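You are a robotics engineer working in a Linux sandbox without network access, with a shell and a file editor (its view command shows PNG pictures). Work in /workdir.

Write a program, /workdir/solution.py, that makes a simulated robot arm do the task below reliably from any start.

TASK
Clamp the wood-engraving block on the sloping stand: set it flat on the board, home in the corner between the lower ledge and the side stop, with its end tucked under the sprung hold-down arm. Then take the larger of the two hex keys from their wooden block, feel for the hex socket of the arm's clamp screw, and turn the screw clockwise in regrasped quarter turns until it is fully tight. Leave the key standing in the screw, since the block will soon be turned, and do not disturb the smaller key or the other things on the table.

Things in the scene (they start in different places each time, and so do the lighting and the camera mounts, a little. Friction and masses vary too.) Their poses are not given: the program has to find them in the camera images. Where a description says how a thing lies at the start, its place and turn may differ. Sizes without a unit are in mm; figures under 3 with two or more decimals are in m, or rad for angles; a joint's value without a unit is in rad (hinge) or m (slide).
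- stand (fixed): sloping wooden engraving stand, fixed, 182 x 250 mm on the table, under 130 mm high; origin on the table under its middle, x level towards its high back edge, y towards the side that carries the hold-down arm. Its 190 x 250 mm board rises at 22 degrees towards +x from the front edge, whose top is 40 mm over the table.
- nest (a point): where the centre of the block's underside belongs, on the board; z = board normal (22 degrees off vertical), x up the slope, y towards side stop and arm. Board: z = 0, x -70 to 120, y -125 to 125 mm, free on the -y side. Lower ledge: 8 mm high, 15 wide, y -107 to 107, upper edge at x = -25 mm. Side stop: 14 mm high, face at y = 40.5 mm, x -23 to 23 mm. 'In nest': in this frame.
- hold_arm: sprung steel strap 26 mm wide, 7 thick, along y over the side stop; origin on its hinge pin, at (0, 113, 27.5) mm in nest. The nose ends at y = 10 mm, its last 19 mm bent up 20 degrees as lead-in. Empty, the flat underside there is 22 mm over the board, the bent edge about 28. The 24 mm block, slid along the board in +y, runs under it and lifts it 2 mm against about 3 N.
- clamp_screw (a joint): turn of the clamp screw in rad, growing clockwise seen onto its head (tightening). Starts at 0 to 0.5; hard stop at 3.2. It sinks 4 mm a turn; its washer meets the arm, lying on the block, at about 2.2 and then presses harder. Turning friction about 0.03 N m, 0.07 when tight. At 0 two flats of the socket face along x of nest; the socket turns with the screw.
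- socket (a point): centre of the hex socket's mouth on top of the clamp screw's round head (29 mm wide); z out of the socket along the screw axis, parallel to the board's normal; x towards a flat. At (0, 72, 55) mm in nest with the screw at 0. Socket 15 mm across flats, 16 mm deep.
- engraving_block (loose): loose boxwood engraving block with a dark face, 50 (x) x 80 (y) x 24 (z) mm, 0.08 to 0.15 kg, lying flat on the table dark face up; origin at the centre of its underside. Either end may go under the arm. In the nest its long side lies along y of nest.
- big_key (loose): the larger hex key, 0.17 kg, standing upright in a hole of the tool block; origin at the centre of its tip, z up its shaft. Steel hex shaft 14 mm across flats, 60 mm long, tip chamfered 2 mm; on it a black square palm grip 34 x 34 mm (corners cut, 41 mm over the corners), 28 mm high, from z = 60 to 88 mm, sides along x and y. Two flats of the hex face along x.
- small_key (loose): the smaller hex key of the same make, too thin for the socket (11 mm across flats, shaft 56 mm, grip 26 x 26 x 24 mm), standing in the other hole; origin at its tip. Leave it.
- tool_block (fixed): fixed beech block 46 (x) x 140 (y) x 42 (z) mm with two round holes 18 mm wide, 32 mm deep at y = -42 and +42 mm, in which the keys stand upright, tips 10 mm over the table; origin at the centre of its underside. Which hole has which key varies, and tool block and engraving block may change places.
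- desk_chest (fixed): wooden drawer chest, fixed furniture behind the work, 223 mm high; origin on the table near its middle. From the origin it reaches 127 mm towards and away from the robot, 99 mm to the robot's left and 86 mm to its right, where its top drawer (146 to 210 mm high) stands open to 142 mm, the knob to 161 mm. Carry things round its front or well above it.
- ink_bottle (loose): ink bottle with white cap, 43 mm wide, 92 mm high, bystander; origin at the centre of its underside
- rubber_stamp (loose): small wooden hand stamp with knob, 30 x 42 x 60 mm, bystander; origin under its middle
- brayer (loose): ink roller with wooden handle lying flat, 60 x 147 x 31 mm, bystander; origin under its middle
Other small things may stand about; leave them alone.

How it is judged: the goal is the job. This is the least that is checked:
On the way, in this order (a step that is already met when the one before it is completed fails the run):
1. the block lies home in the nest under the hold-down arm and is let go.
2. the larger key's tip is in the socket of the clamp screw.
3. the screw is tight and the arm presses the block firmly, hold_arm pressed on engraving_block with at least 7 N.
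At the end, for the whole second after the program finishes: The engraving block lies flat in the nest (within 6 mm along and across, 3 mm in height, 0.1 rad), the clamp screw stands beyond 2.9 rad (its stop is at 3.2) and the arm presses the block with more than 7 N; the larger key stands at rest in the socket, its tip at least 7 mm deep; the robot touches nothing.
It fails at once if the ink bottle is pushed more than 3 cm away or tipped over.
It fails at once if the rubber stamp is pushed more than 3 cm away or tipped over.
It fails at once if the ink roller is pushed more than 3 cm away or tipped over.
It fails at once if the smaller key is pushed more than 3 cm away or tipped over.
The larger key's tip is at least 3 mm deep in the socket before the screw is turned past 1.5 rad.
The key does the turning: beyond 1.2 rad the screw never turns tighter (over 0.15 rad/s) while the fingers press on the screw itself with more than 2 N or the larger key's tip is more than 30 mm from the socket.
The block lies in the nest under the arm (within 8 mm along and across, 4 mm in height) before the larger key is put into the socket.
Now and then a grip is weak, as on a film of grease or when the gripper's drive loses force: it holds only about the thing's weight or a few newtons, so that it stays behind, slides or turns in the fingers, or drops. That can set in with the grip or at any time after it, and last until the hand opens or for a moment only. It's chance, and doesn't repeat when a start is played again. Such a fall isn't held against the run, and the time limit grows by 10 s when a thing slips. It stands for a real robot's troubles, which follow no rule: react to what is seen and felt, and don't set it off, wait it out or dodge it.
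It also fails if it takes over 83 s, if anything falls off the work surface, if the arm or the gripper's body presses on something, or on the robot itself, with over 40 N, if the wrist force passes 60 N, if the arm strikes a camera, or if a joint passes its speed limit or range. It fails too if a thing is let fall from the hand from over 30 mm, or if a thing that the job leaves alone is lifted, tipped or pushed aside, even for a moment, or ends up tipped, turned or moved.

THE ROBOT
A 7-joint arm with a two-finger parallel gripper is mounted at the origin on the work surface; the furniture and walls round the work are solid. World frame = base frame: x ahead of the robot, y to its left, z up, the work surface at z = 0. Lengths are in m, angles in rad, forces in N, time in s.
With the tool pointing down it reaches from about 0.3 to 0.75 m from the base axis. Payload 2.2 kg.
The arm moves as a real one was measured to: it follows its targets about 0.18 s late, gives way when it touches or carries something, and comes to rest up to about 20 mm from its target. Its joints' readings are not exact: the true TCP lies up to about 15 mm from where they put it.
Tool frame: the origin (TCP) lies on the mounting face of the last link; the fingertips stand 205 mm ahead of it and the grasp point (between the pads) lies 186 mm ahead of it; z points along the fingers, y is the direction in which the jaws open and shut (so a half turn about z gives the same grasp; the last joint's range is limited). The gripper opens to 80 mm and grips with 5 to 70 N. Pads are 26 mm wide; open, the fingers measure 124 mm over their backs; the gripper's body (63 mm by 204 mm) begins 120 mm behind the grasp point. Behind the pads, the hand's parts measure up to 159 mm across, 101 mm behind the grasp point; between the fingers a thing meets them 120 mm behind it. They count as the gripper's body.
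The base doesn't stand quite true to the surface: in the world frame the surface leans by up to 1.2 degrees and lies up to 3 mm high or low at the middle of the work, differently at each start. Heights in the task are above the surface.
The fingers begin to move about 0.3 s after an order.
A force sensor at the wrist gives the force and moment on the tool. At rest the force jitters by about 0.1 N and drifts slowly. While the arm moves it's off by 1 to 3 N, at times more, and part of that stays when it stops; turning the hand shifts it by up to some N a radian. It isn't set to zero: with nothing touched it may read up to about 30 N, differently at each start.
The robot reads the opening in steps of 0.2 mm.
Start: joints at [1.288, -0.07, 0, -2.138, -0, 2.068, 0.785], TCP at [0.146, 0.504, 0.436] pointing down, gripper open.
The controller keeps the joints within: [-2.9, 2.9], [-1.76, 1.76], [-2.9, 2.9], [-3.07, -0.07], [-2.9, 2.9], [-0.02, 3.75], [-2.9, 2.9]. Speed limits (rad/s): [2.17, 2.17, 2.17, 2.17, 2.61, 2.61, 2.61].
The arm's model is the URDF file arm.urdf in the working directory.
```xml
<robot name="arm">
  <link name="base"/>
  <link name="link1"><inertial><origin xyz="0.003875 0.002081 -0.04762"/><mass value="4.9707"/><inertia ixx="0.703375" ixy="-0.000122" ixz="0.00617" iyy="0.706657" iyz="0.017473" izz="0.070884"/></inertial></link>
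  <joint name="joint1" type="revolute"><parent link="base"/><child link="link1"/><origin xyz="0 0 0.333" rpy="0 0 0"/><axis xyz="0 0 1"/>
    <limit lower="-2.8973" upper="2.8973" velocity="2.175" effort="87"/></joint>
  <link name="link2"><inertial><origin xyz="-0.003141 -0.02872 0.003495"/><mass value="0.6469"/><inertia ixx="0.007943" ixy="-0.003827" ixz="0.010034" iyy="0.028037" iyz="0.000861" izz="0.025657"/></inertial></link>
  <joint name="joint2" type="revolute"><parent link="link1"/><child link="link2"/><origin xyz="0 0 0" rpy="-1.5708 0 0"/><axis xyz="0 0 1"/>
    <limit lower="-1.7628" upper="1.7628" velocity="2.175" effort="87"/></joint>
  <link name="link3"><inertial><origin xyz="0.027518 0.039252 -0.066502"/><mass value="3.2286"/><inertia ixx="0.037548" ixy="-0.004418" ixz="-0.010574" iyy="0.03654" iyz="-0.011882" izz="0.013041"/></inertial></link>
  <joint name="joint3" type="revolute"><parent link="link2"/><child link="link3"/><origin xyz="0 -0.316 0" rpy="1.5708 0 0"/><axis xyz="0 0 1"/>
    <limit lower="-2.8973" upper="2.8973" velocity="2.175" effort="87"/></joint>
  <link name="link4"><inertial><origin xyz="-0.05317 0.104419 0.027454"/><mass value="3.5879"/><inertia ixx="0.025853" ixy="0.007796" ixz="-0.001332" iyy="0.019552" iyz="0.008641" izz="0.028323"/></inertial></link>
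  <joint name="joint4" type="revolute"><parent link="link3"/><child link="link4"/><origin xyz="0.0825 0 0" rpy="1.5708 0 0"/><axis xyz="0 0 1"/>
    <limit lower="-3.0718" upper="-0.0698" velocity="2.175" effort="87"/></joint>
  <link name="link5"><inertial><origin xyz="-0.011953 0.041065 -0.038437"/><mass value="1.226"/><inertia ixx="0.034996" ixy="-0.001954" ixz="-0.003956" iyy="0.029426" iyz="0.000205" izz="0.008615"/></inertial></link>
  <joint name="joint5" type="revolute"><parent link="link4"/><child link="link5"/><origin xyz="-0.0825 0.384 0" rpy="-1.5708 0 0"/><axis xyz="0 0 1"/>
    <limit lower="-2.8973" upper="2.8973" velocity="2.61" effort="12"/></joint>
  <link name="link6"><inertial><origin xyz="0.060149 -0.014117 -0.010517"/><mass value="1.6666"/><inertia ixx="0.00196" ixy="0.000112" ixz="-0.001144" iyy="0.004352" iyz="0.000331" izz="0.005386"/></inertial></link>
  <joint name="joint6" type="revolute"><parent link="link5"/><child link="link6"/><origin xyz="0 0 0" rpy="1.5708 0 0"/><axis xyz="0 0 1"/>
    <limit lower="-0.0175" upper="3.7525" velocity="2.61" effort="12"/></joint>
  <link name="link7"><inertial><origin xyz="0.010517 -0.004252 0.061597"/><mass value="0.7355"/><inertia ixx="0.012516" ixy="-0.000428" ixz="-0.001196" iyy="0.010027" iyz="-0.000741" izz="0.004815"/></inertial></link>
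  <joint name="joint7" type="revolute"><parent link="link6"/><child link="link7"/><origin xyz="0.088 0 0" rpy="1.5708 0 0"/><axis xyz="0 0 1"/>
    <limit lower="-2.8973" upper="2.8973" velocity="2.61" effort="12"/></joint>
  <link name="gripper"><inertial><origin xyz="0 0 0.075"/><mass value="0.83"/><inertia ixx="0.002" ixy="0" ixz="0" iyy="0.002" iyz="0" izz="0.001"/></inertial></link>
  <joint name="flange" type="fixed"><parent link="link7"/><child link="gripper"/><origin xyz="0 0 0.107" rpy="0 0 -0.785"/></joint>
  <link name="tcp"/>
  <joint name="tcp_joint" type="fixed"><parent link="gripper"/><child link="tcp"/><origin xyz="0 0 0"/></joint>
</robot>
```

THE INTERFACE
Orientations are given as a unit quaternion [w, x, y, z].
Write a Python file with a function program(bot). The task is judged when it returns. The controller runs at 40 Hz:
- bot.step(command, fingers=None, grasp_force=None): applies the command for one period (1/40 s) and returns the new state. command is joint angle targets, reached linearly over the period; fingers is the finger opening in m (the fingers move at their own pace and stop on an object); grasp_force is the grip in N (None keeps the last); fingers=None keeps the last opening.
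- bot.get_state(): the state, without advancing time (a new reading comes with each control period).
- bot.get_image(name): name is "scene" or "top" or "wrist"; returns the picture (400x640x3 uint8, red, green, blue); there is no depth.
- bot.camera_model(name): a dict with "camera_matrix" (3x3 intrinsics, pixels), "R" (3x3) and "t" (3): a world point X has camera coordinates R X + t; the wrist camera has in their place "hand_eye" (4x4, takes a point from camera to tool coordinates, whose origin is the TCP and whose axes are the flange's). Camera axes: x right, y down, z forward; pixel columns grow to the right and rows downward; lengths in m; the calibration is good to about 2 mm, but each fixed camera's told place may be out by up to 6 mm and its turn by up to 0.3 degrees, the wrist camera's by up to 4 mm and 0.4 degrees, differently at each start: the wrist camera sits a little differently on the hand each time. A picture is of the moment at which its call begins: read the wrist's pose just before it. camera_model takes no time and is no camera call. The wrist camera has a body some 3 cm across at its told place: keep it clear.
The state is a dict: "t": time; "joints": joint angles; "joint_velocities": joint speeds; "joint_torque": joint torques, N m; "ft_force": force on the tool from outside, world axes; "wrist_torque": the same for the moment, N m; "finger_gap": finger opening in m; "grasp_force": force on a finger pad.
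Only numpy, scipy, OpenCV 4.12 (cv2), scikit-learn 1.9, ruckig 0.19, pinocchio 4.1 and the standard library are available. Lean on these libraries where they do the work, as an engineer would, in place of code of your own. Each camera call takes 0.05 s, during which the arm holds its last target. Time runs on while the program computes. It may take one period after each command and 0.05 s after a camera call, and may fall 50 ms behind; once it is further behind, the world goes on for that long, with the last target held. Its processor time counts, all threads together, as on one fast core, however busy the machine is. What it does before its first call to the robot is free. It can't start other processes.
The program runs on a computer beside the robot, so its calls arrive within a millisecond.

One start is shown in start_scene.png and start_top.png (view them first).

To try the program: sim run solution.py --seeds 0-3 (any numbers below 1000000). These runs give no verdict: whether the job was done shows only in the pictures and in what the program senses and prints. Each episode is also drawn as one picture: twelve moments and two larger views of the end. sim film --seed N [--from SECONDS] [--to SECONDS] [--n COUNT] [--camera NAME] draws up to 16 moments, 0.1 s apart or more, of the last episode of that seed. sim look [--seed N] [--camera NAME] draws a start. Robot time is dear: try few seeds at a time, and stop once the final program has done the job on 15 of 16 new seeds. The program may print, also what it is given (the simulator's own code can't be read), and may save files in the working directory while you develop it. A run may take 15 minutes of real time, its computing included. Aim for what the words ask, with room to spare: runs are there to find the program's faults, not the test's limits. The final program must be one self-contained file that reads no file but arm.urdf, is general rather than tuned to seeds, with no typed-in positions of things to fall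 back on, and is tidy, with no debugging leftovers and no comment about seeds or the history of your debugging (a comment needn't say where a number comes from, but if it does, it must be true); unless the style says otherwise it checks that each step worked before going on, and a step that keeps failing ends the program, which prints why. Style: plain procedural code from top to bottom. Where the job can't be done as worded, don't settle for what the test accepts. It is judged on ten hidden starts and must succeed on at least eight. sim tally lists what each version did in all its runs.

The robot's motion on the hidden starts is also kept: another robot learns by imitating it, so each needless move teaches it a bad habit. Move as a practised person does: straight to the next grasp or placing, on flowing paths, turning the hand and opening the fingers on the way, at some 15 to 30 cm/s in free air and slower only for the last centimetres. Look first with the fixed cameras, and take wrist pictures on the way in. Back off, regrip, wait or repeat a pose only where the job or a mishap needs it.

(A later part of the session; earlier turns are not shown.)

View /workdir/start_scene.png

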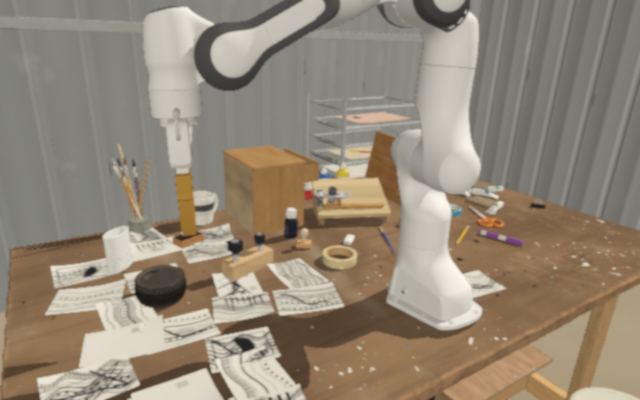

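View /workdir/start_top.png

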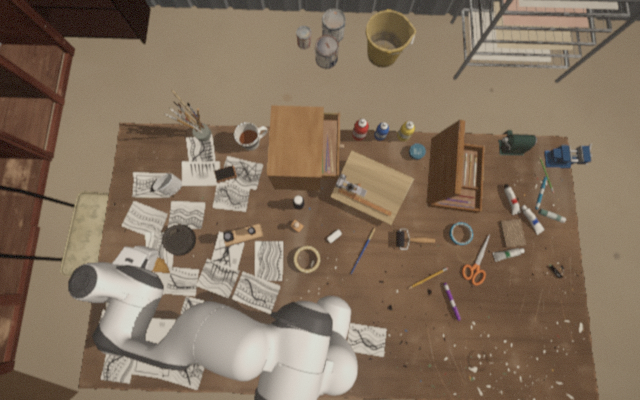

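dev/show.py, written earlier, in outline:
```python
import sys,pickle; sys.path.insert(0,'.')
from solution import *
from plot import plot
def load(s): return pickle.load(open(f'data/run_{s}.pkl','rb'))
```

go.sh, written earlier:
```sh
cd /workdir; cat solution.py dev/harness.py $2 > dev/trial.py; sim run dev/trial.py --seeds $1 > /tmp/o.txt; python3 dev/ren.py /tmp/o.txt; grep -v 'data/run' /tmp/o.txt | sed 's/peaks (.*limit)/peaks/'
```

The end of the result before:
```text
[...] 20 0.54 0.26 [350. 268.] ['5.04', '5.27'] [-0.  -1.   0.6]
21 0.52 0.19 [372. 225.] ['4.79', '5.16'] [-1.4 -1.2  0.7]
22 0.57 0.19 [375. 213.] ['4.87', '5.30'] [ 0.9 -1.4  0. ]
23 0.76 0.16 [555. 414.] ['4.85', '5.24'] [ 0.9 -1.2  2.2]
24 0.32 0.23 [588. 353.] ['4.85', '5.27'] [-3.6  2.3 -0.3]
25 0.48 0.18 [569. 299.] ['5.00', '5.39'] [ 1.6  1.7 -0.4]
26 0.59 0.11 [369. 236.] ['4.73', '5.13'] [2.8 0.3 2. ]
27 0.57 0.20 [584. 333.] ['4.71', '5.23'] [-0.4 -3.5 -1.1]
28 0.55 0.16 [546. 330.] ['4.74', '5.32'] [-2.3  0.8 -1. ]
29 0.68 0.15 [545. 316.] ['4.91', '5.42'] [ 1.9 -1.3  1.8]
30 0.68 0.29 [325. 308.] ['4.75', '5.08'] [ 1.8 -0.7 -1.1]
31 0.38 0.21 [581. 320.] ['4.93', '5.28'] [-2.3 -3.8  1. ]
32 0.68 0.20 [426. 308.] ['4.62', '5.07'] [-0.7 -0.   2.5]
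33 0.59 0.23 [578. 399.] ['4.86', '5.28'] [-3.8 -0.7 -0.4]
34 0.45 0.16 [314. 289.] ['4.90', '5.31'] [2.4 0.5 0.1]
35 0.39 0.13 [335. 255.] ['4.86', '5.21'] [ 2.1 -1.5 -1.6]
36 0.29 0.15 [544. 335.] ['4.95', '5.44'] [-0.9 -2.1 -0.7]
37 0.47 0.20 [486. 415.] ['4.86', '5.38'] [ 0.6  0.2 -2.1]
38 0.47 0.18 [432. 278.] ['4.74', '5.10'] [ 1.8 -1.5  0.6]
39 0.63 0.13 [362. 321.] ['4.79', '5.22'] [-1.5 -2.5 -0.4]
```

```bash
cd /workdir; bash dev/go.sh 11-13; python3 dev/show.py 13
```

View /workdir/pics/t.png

View /workdir/pics/p.png

```text
seed 11: ran (41.44 s, 0.14 s of it while the program computed)
  peaks: {'wrist_N': 12.64, 'joint_speed': 0.72}
  printed:
    1.4 block 0.95 [ 18.7  -22.5  -12.38]
    2.2 block 0.92 [ 13.35 -11.73  -4.05]
    5.5 held 0.93 [ -0.18   0.68 -28.98] 0.02
    5.5 nest 0.47 [14.83  3.93 -1.55]
    6.2 nest 0.67 [11.78  5.21 -2.95]
    6.8 True
    6.8 touch [  1.41 -36.47   1.76]
    8.5 False
    8.5 home [-2.1   2.22  1.63]
    9.4 final 0.64 0.85 [ 0.16 -0.3   0.78] -0.00 screw 0.48464963
    11.5 key 0.29 [20.49 -4.53 -0.67] -0.18
    12.1 key 0.38 [17.33 -7.45 -2.15] -0.03
    13.7 held 0.54 [ -0.03  -2.71 -83.65] 0.01 tip [(np.float64(0.85), array([ 0.87,  1.02, -0.  ])), (np.float64(0.79), array([ 0.43,  1.07, -0.  ]))]
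    16.1 nest 0.57 [ 7.1  -1.87  1.07] held 0.56 [ -0.05  -2.91 -83.25] 0.02
    16.5 nest 0.69 [ 5.34 -1.29  0.53] held 0.37 [ -0.39  -1.09 -73.86] 0.04
    17.7 True
    17.7 tip [ -2.1    0.32 -10.74]
    20.0 standing 0.31 [-10.96   4.39 -20.2 ] [ -3.17  -9.91 -82.96] [ 0.01 -0.    0.07]
    25.2 standing 0.54 [-10.97   3.88 -17.52] [ -2.94  -9.9  -80.19] [-0.01 -0.01  0.16]
    31.1 standing 0.45 [-10.32   1.2  -18.72] [ -0.45  -9.44 -81.26] [ 0.01 -0.05 -0.2 ]
    36.9 standing 0.64 [-10.58   2.4  -18.65] [ -1.72  -9.55 -81.2 ] [-0.   -0.03  0.11]
seed 12: ran (24.35 s, 0.15 s of it while the program computed)
  peaks: {'wrist_N': 13.57, 'joint_speed': 0.72}
  printed:
    1.9 block 0.90 [  3.26 -11.02   5.88]
    2.5 block 0.92 [  1.29 -10.05   3.57]
    6.2 held 0.98 [ -0.18   1.31 -30.72] 0.03
    6.2 nest 0.74 [ 8.94 -0.93  6.08]
    6.9 nest 0.74 [7.08 0.54 5.44]
    7.5 True
    7.5 touch [  1.44 -36.41   0.02]
    9.2 False
    9.2 home [-0.93  1.78  0.43]
    10.2 final 0.70 0.87 [ 0.11 -0.15 -0.09] -0.00 screw 0.12088272
    11.7 key 0.93 [ 2.12 -7.66 -6.52] 0.30
    12.4 key 0.75 [ 2.35 -8.71 -6.44] 0.31
    14.0 held 0.73 [  0.37  -1.73 -83.97] 0.01 tip [(np.float64(0.62), array([ 0.65,  0.32, -0.  ])), (np.float64(0.9), array([0.17, 0.23, 0.  ]))]
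    15.9 nest 0.63 [ 5.14 -2.88  1.4 ] held 0.76 [  0.35  -1.59 -85.39] 0.00
    16.4 nest 0.68 [ 4.12 -2.75  0.89] held 0.78 [  0.46  -2.03 -85.35] 0.00
    17.8 False
    17.8 tip [  2.02  -1.02 -22.97]
    20.1 standing 0.50 [ -9.51  -0.65 -19.6 ] [ -5.23  -5.24 -81.23] [ 0.   -0.01  0.13]
    23.1 Stopped: it slipped out of the fingers
seed 13: ran (41.54 s, 0.14 s of it while the program computed)
  peaks: {'wrist_N': 10.3, 'joint_speed': 0.72}
  printed:
    1.9 block 0.94 [-1.11 -9.08  5.22]
    2.6 block 0.87 [-2.77 -6.84  5.55]
    6.3 held 0.98 [ -0.2    1.57 -30.22] 0.00
    6.3 nest 0.69 [ 4.73 -1.57  1.46]
    7.0 nest 0.69 [ 2.14 -0.66  1.39]
    7.6 True
    7.6 touch [  1.39 -36.25   0.68]
    9.3 False
    9.3 home [-0.83  2.06  1.01]
    10.3 final 0.68 0.81 [ 0.19 -0.1   0.68] -0.00 screw 0.28105137
    11.9 key 0.90 [ 1.11 -8.19 -1.05] 0.28
    12.6 key 0.76 [ 1.92 -8.43 -1.21] 0.29
    14.2 held 0.81 [  0.41  -0.05 -85.03] 0.01 tip [(np.float64(0.71), array([-0.69,  1.26, -0.  ])), (np.float64(0.82), array([-0.81,  0.83, -0.  ]))]
    16.1 nest 0.65 [ 4.95 -2.56  0.7 ] held 0.62 [  0.46   0.47 -86.45] 0.02
    16.6 nest 0.62 [ 3.95 -2.14 -0.3 ] held 0.78 [  0.54   0.56 -86.78] 0.03
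    17.2 True
    17.2 tip [-2.24 -2.05 -0.92]
    18.1 True
    18.1 tip [ -2.59   1.05 -10.47]
    20.5 standing 0.30 [ -7.45  -0.14 -12.26] [ -3.02  -5.62 -88.79] [ 0.01 -0.03 -0.13]
    25.4 standing 0.55 [ -5.78  -3.13 -16.04] [  0.33  -4.75 -92.05] [ 0.01 -0.04 -0.13]
    31.2 standing 0.56 [ -6.77  -0.68 -15.31] [ -1.35  -4.06 -91.16] [ 0.   -0.01  0.17]
    37.1 standing 0.26 [-1.55  1.46 -5.36] [  0.08   0.94 -81.58] [ 0.01 -0.    0.07]
seed 11 drawn, picture: /workdir/pics/film_48_11.png
seed 12 drawn, picture: /workdir/pics/film_48_12.png
seed 13 drawn, picture: /workdir/pics/film_48_13.png
3 run
```

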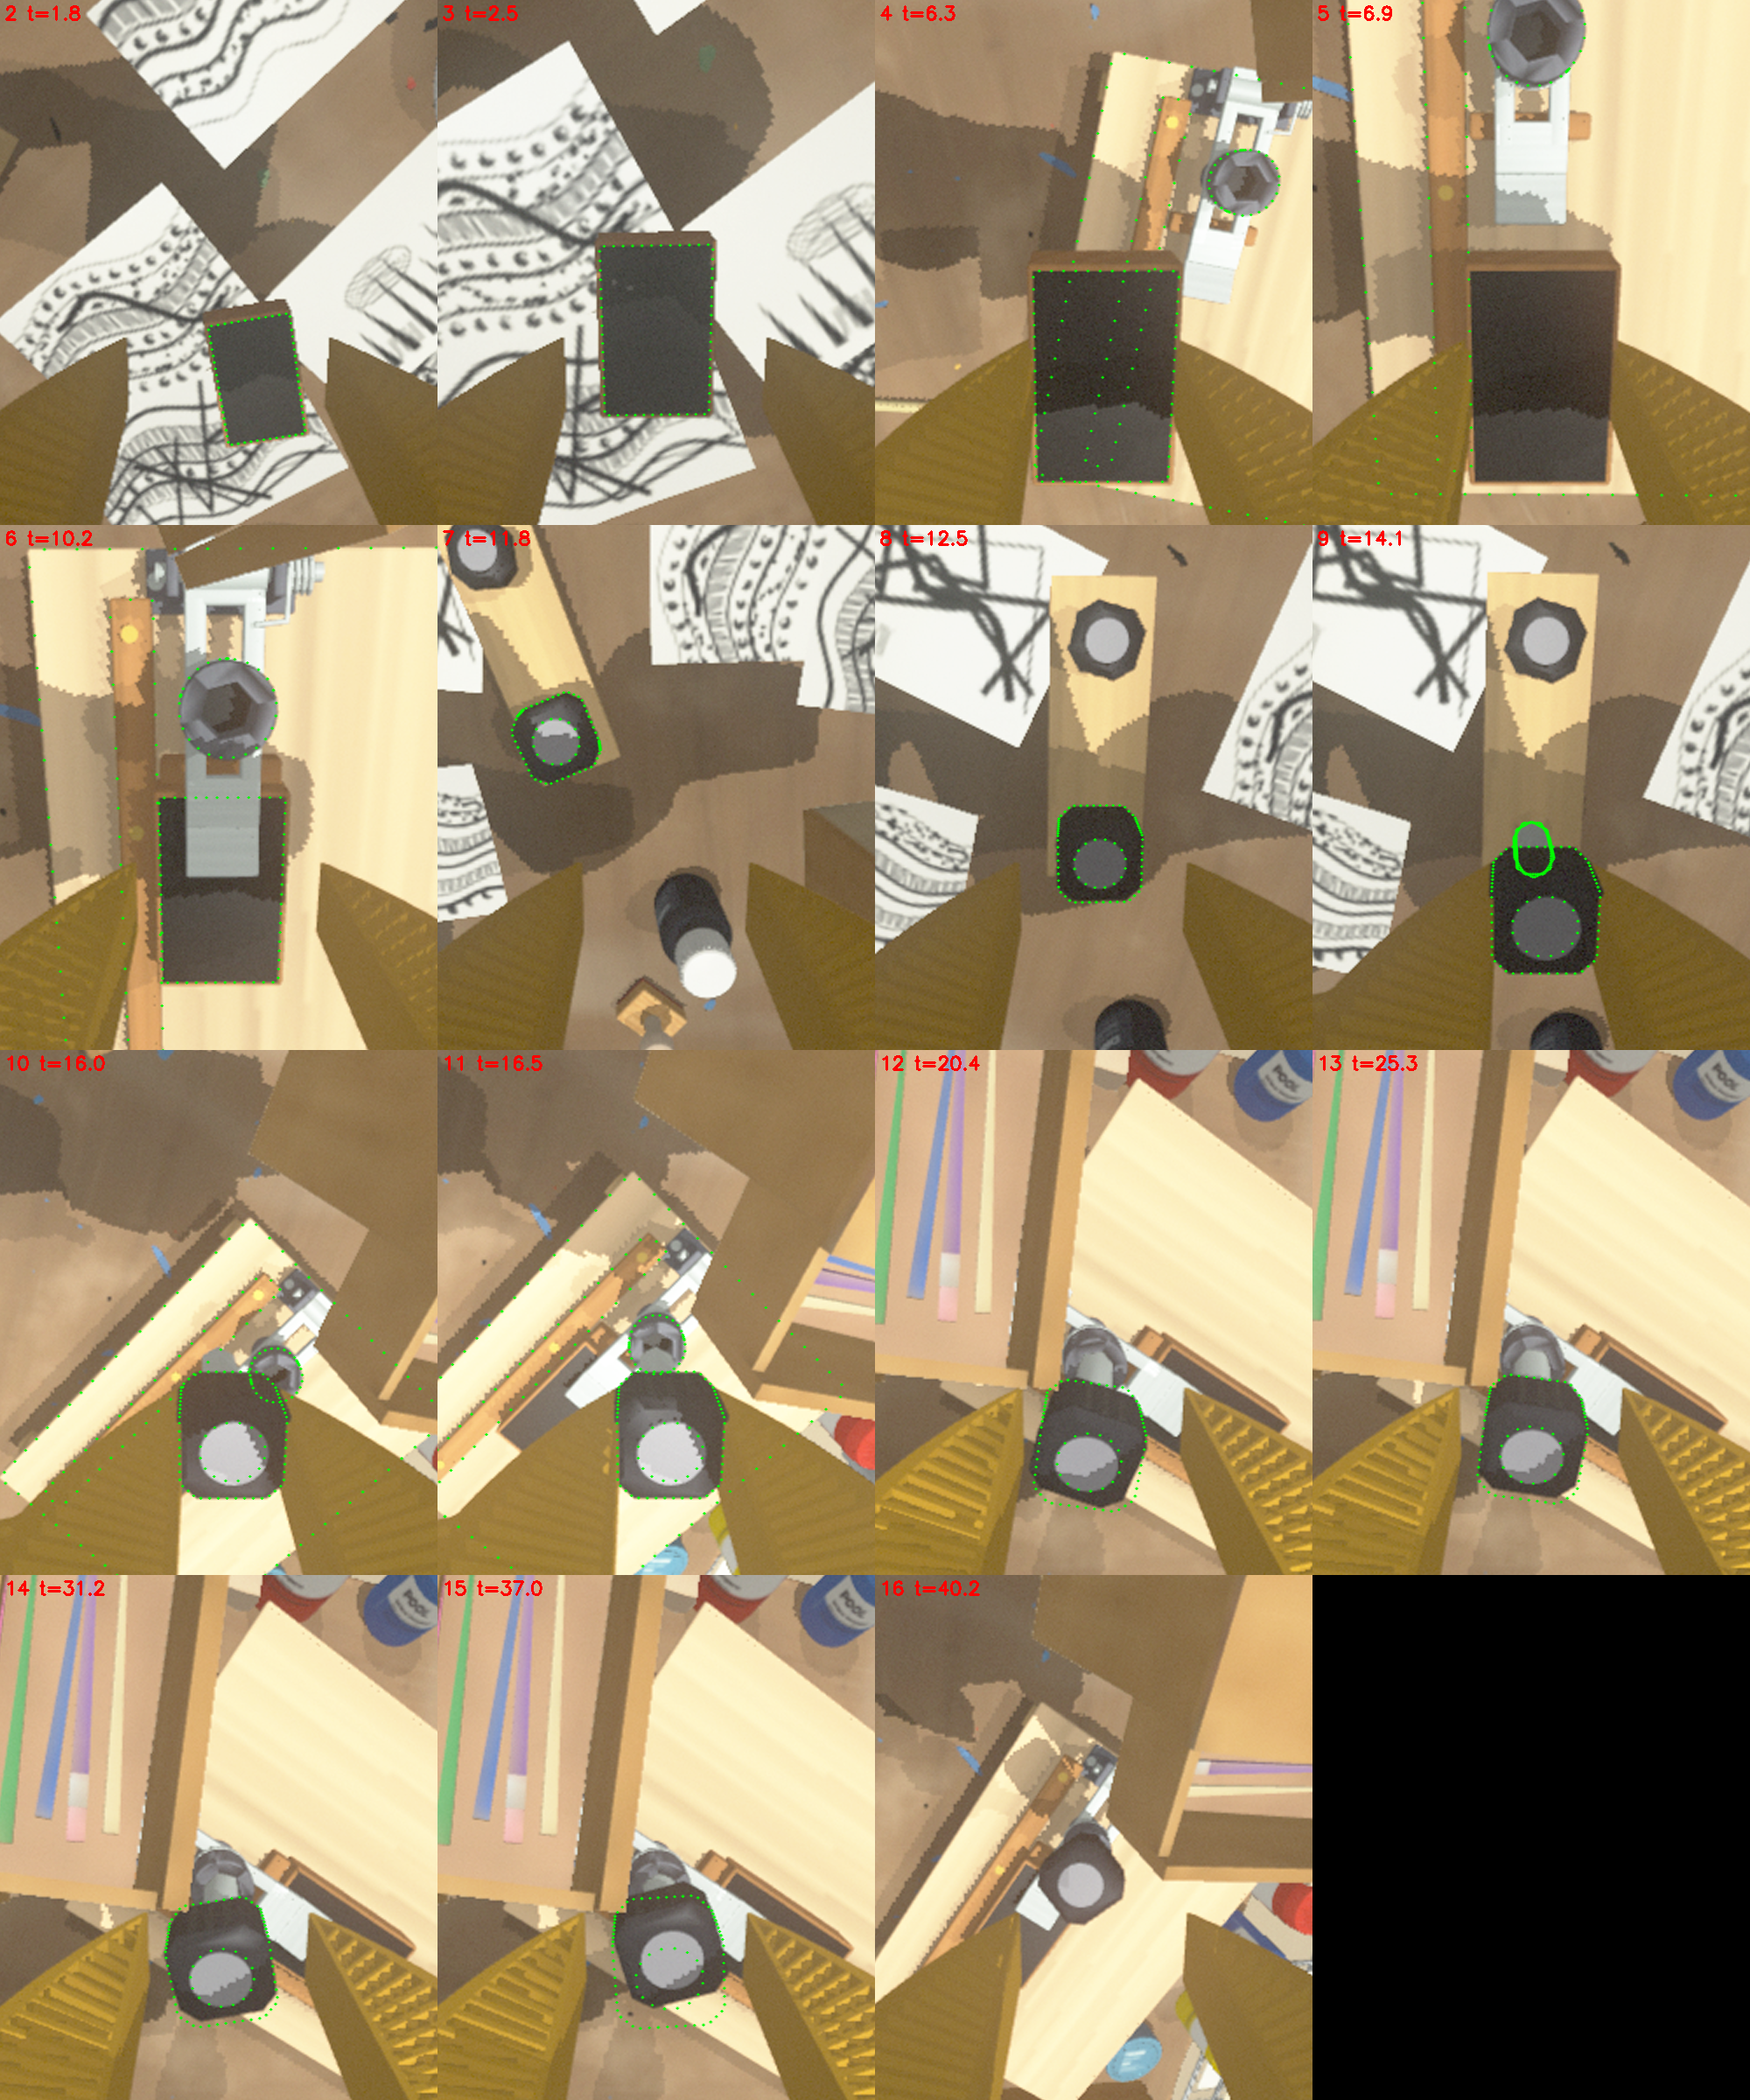

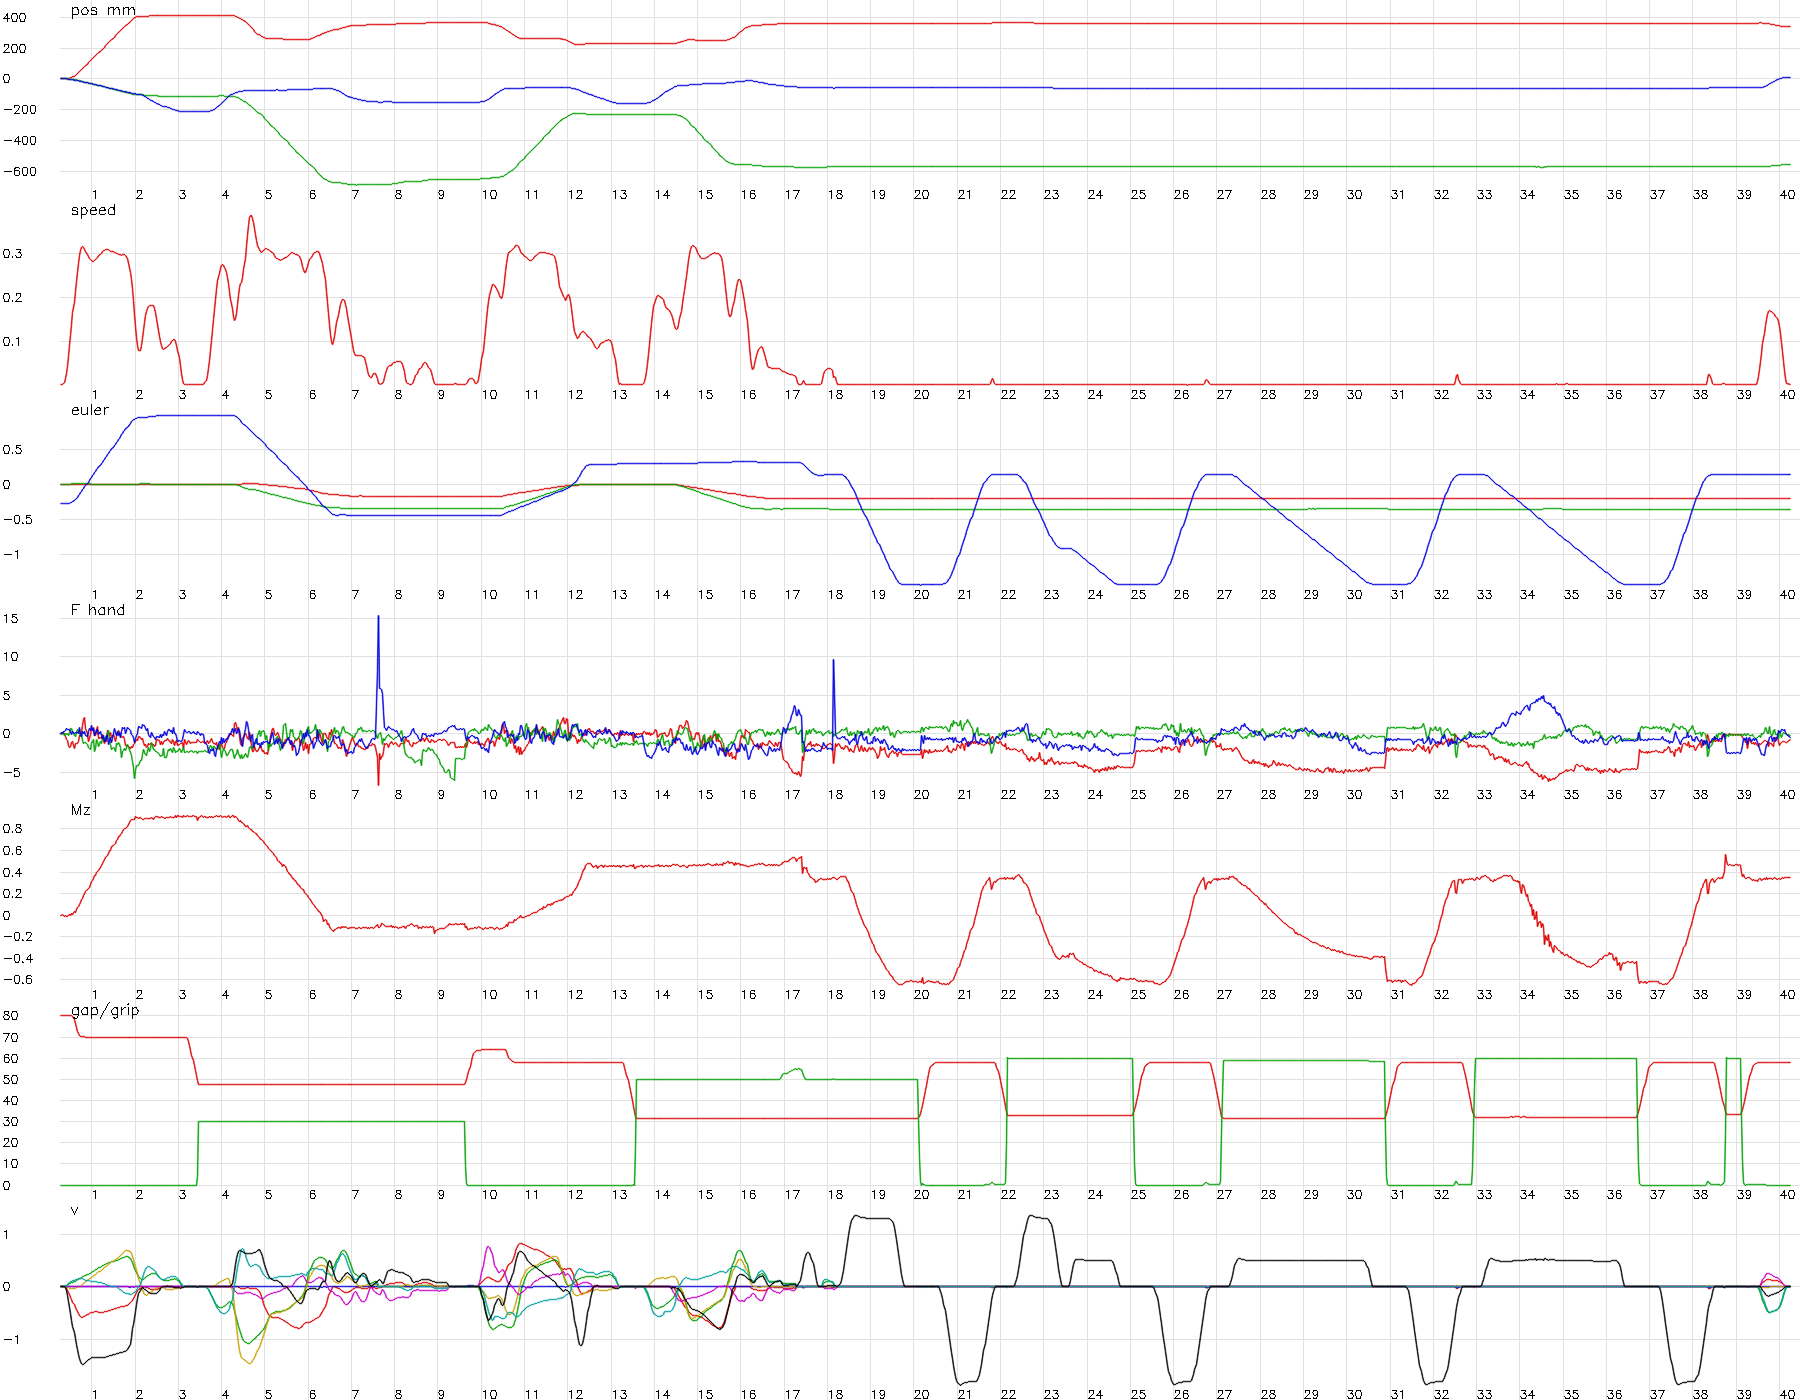

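```bash
cd /workdir; cat > dev/a12.py <<'E'
from show import *
rows=[]
for s in sys.argv[1:]:
    L=load(s); S=[x for x in L['steps'] if x[1]['t']>16]; g=lambda k:np.array([x[1][k] for x in S]); t=g('t')-g('t')[0]+16; T=np.arange(16,40,.025)
    I=lambda y:np.stack([np.interp(T,t,c) for c in np.reshape(y,(len(t),-1)).T],1)
    H=np.array([hand_pose(q) for q in g('joints')]); F=np.einsum('nji,nj->ni',H[:,:3,:3],g('ft_force')-g('ft_force')[0])
    rows+=[(s+' tau7, v7',I(np.c_[np.clip(g('joint_torque')[:,6],0,2),np.clip(g('joint_velocities')[:,6],0,2)])),('F, gap',I(np.c_[F,np.clip(g('finger_gap')*1e3-32,-5,8),g('grasp_force')/10]))]
plot(T,rows,H=260)
E
python3 dev/a12.py 11 12 13; python3 dev/show.py 11 11 40;  cp pics/t.png pics/t2.png; python3 dev/a12.py 11 12 13
```

View /workdir/pics/p.png

View /workdir/pics/t2.png

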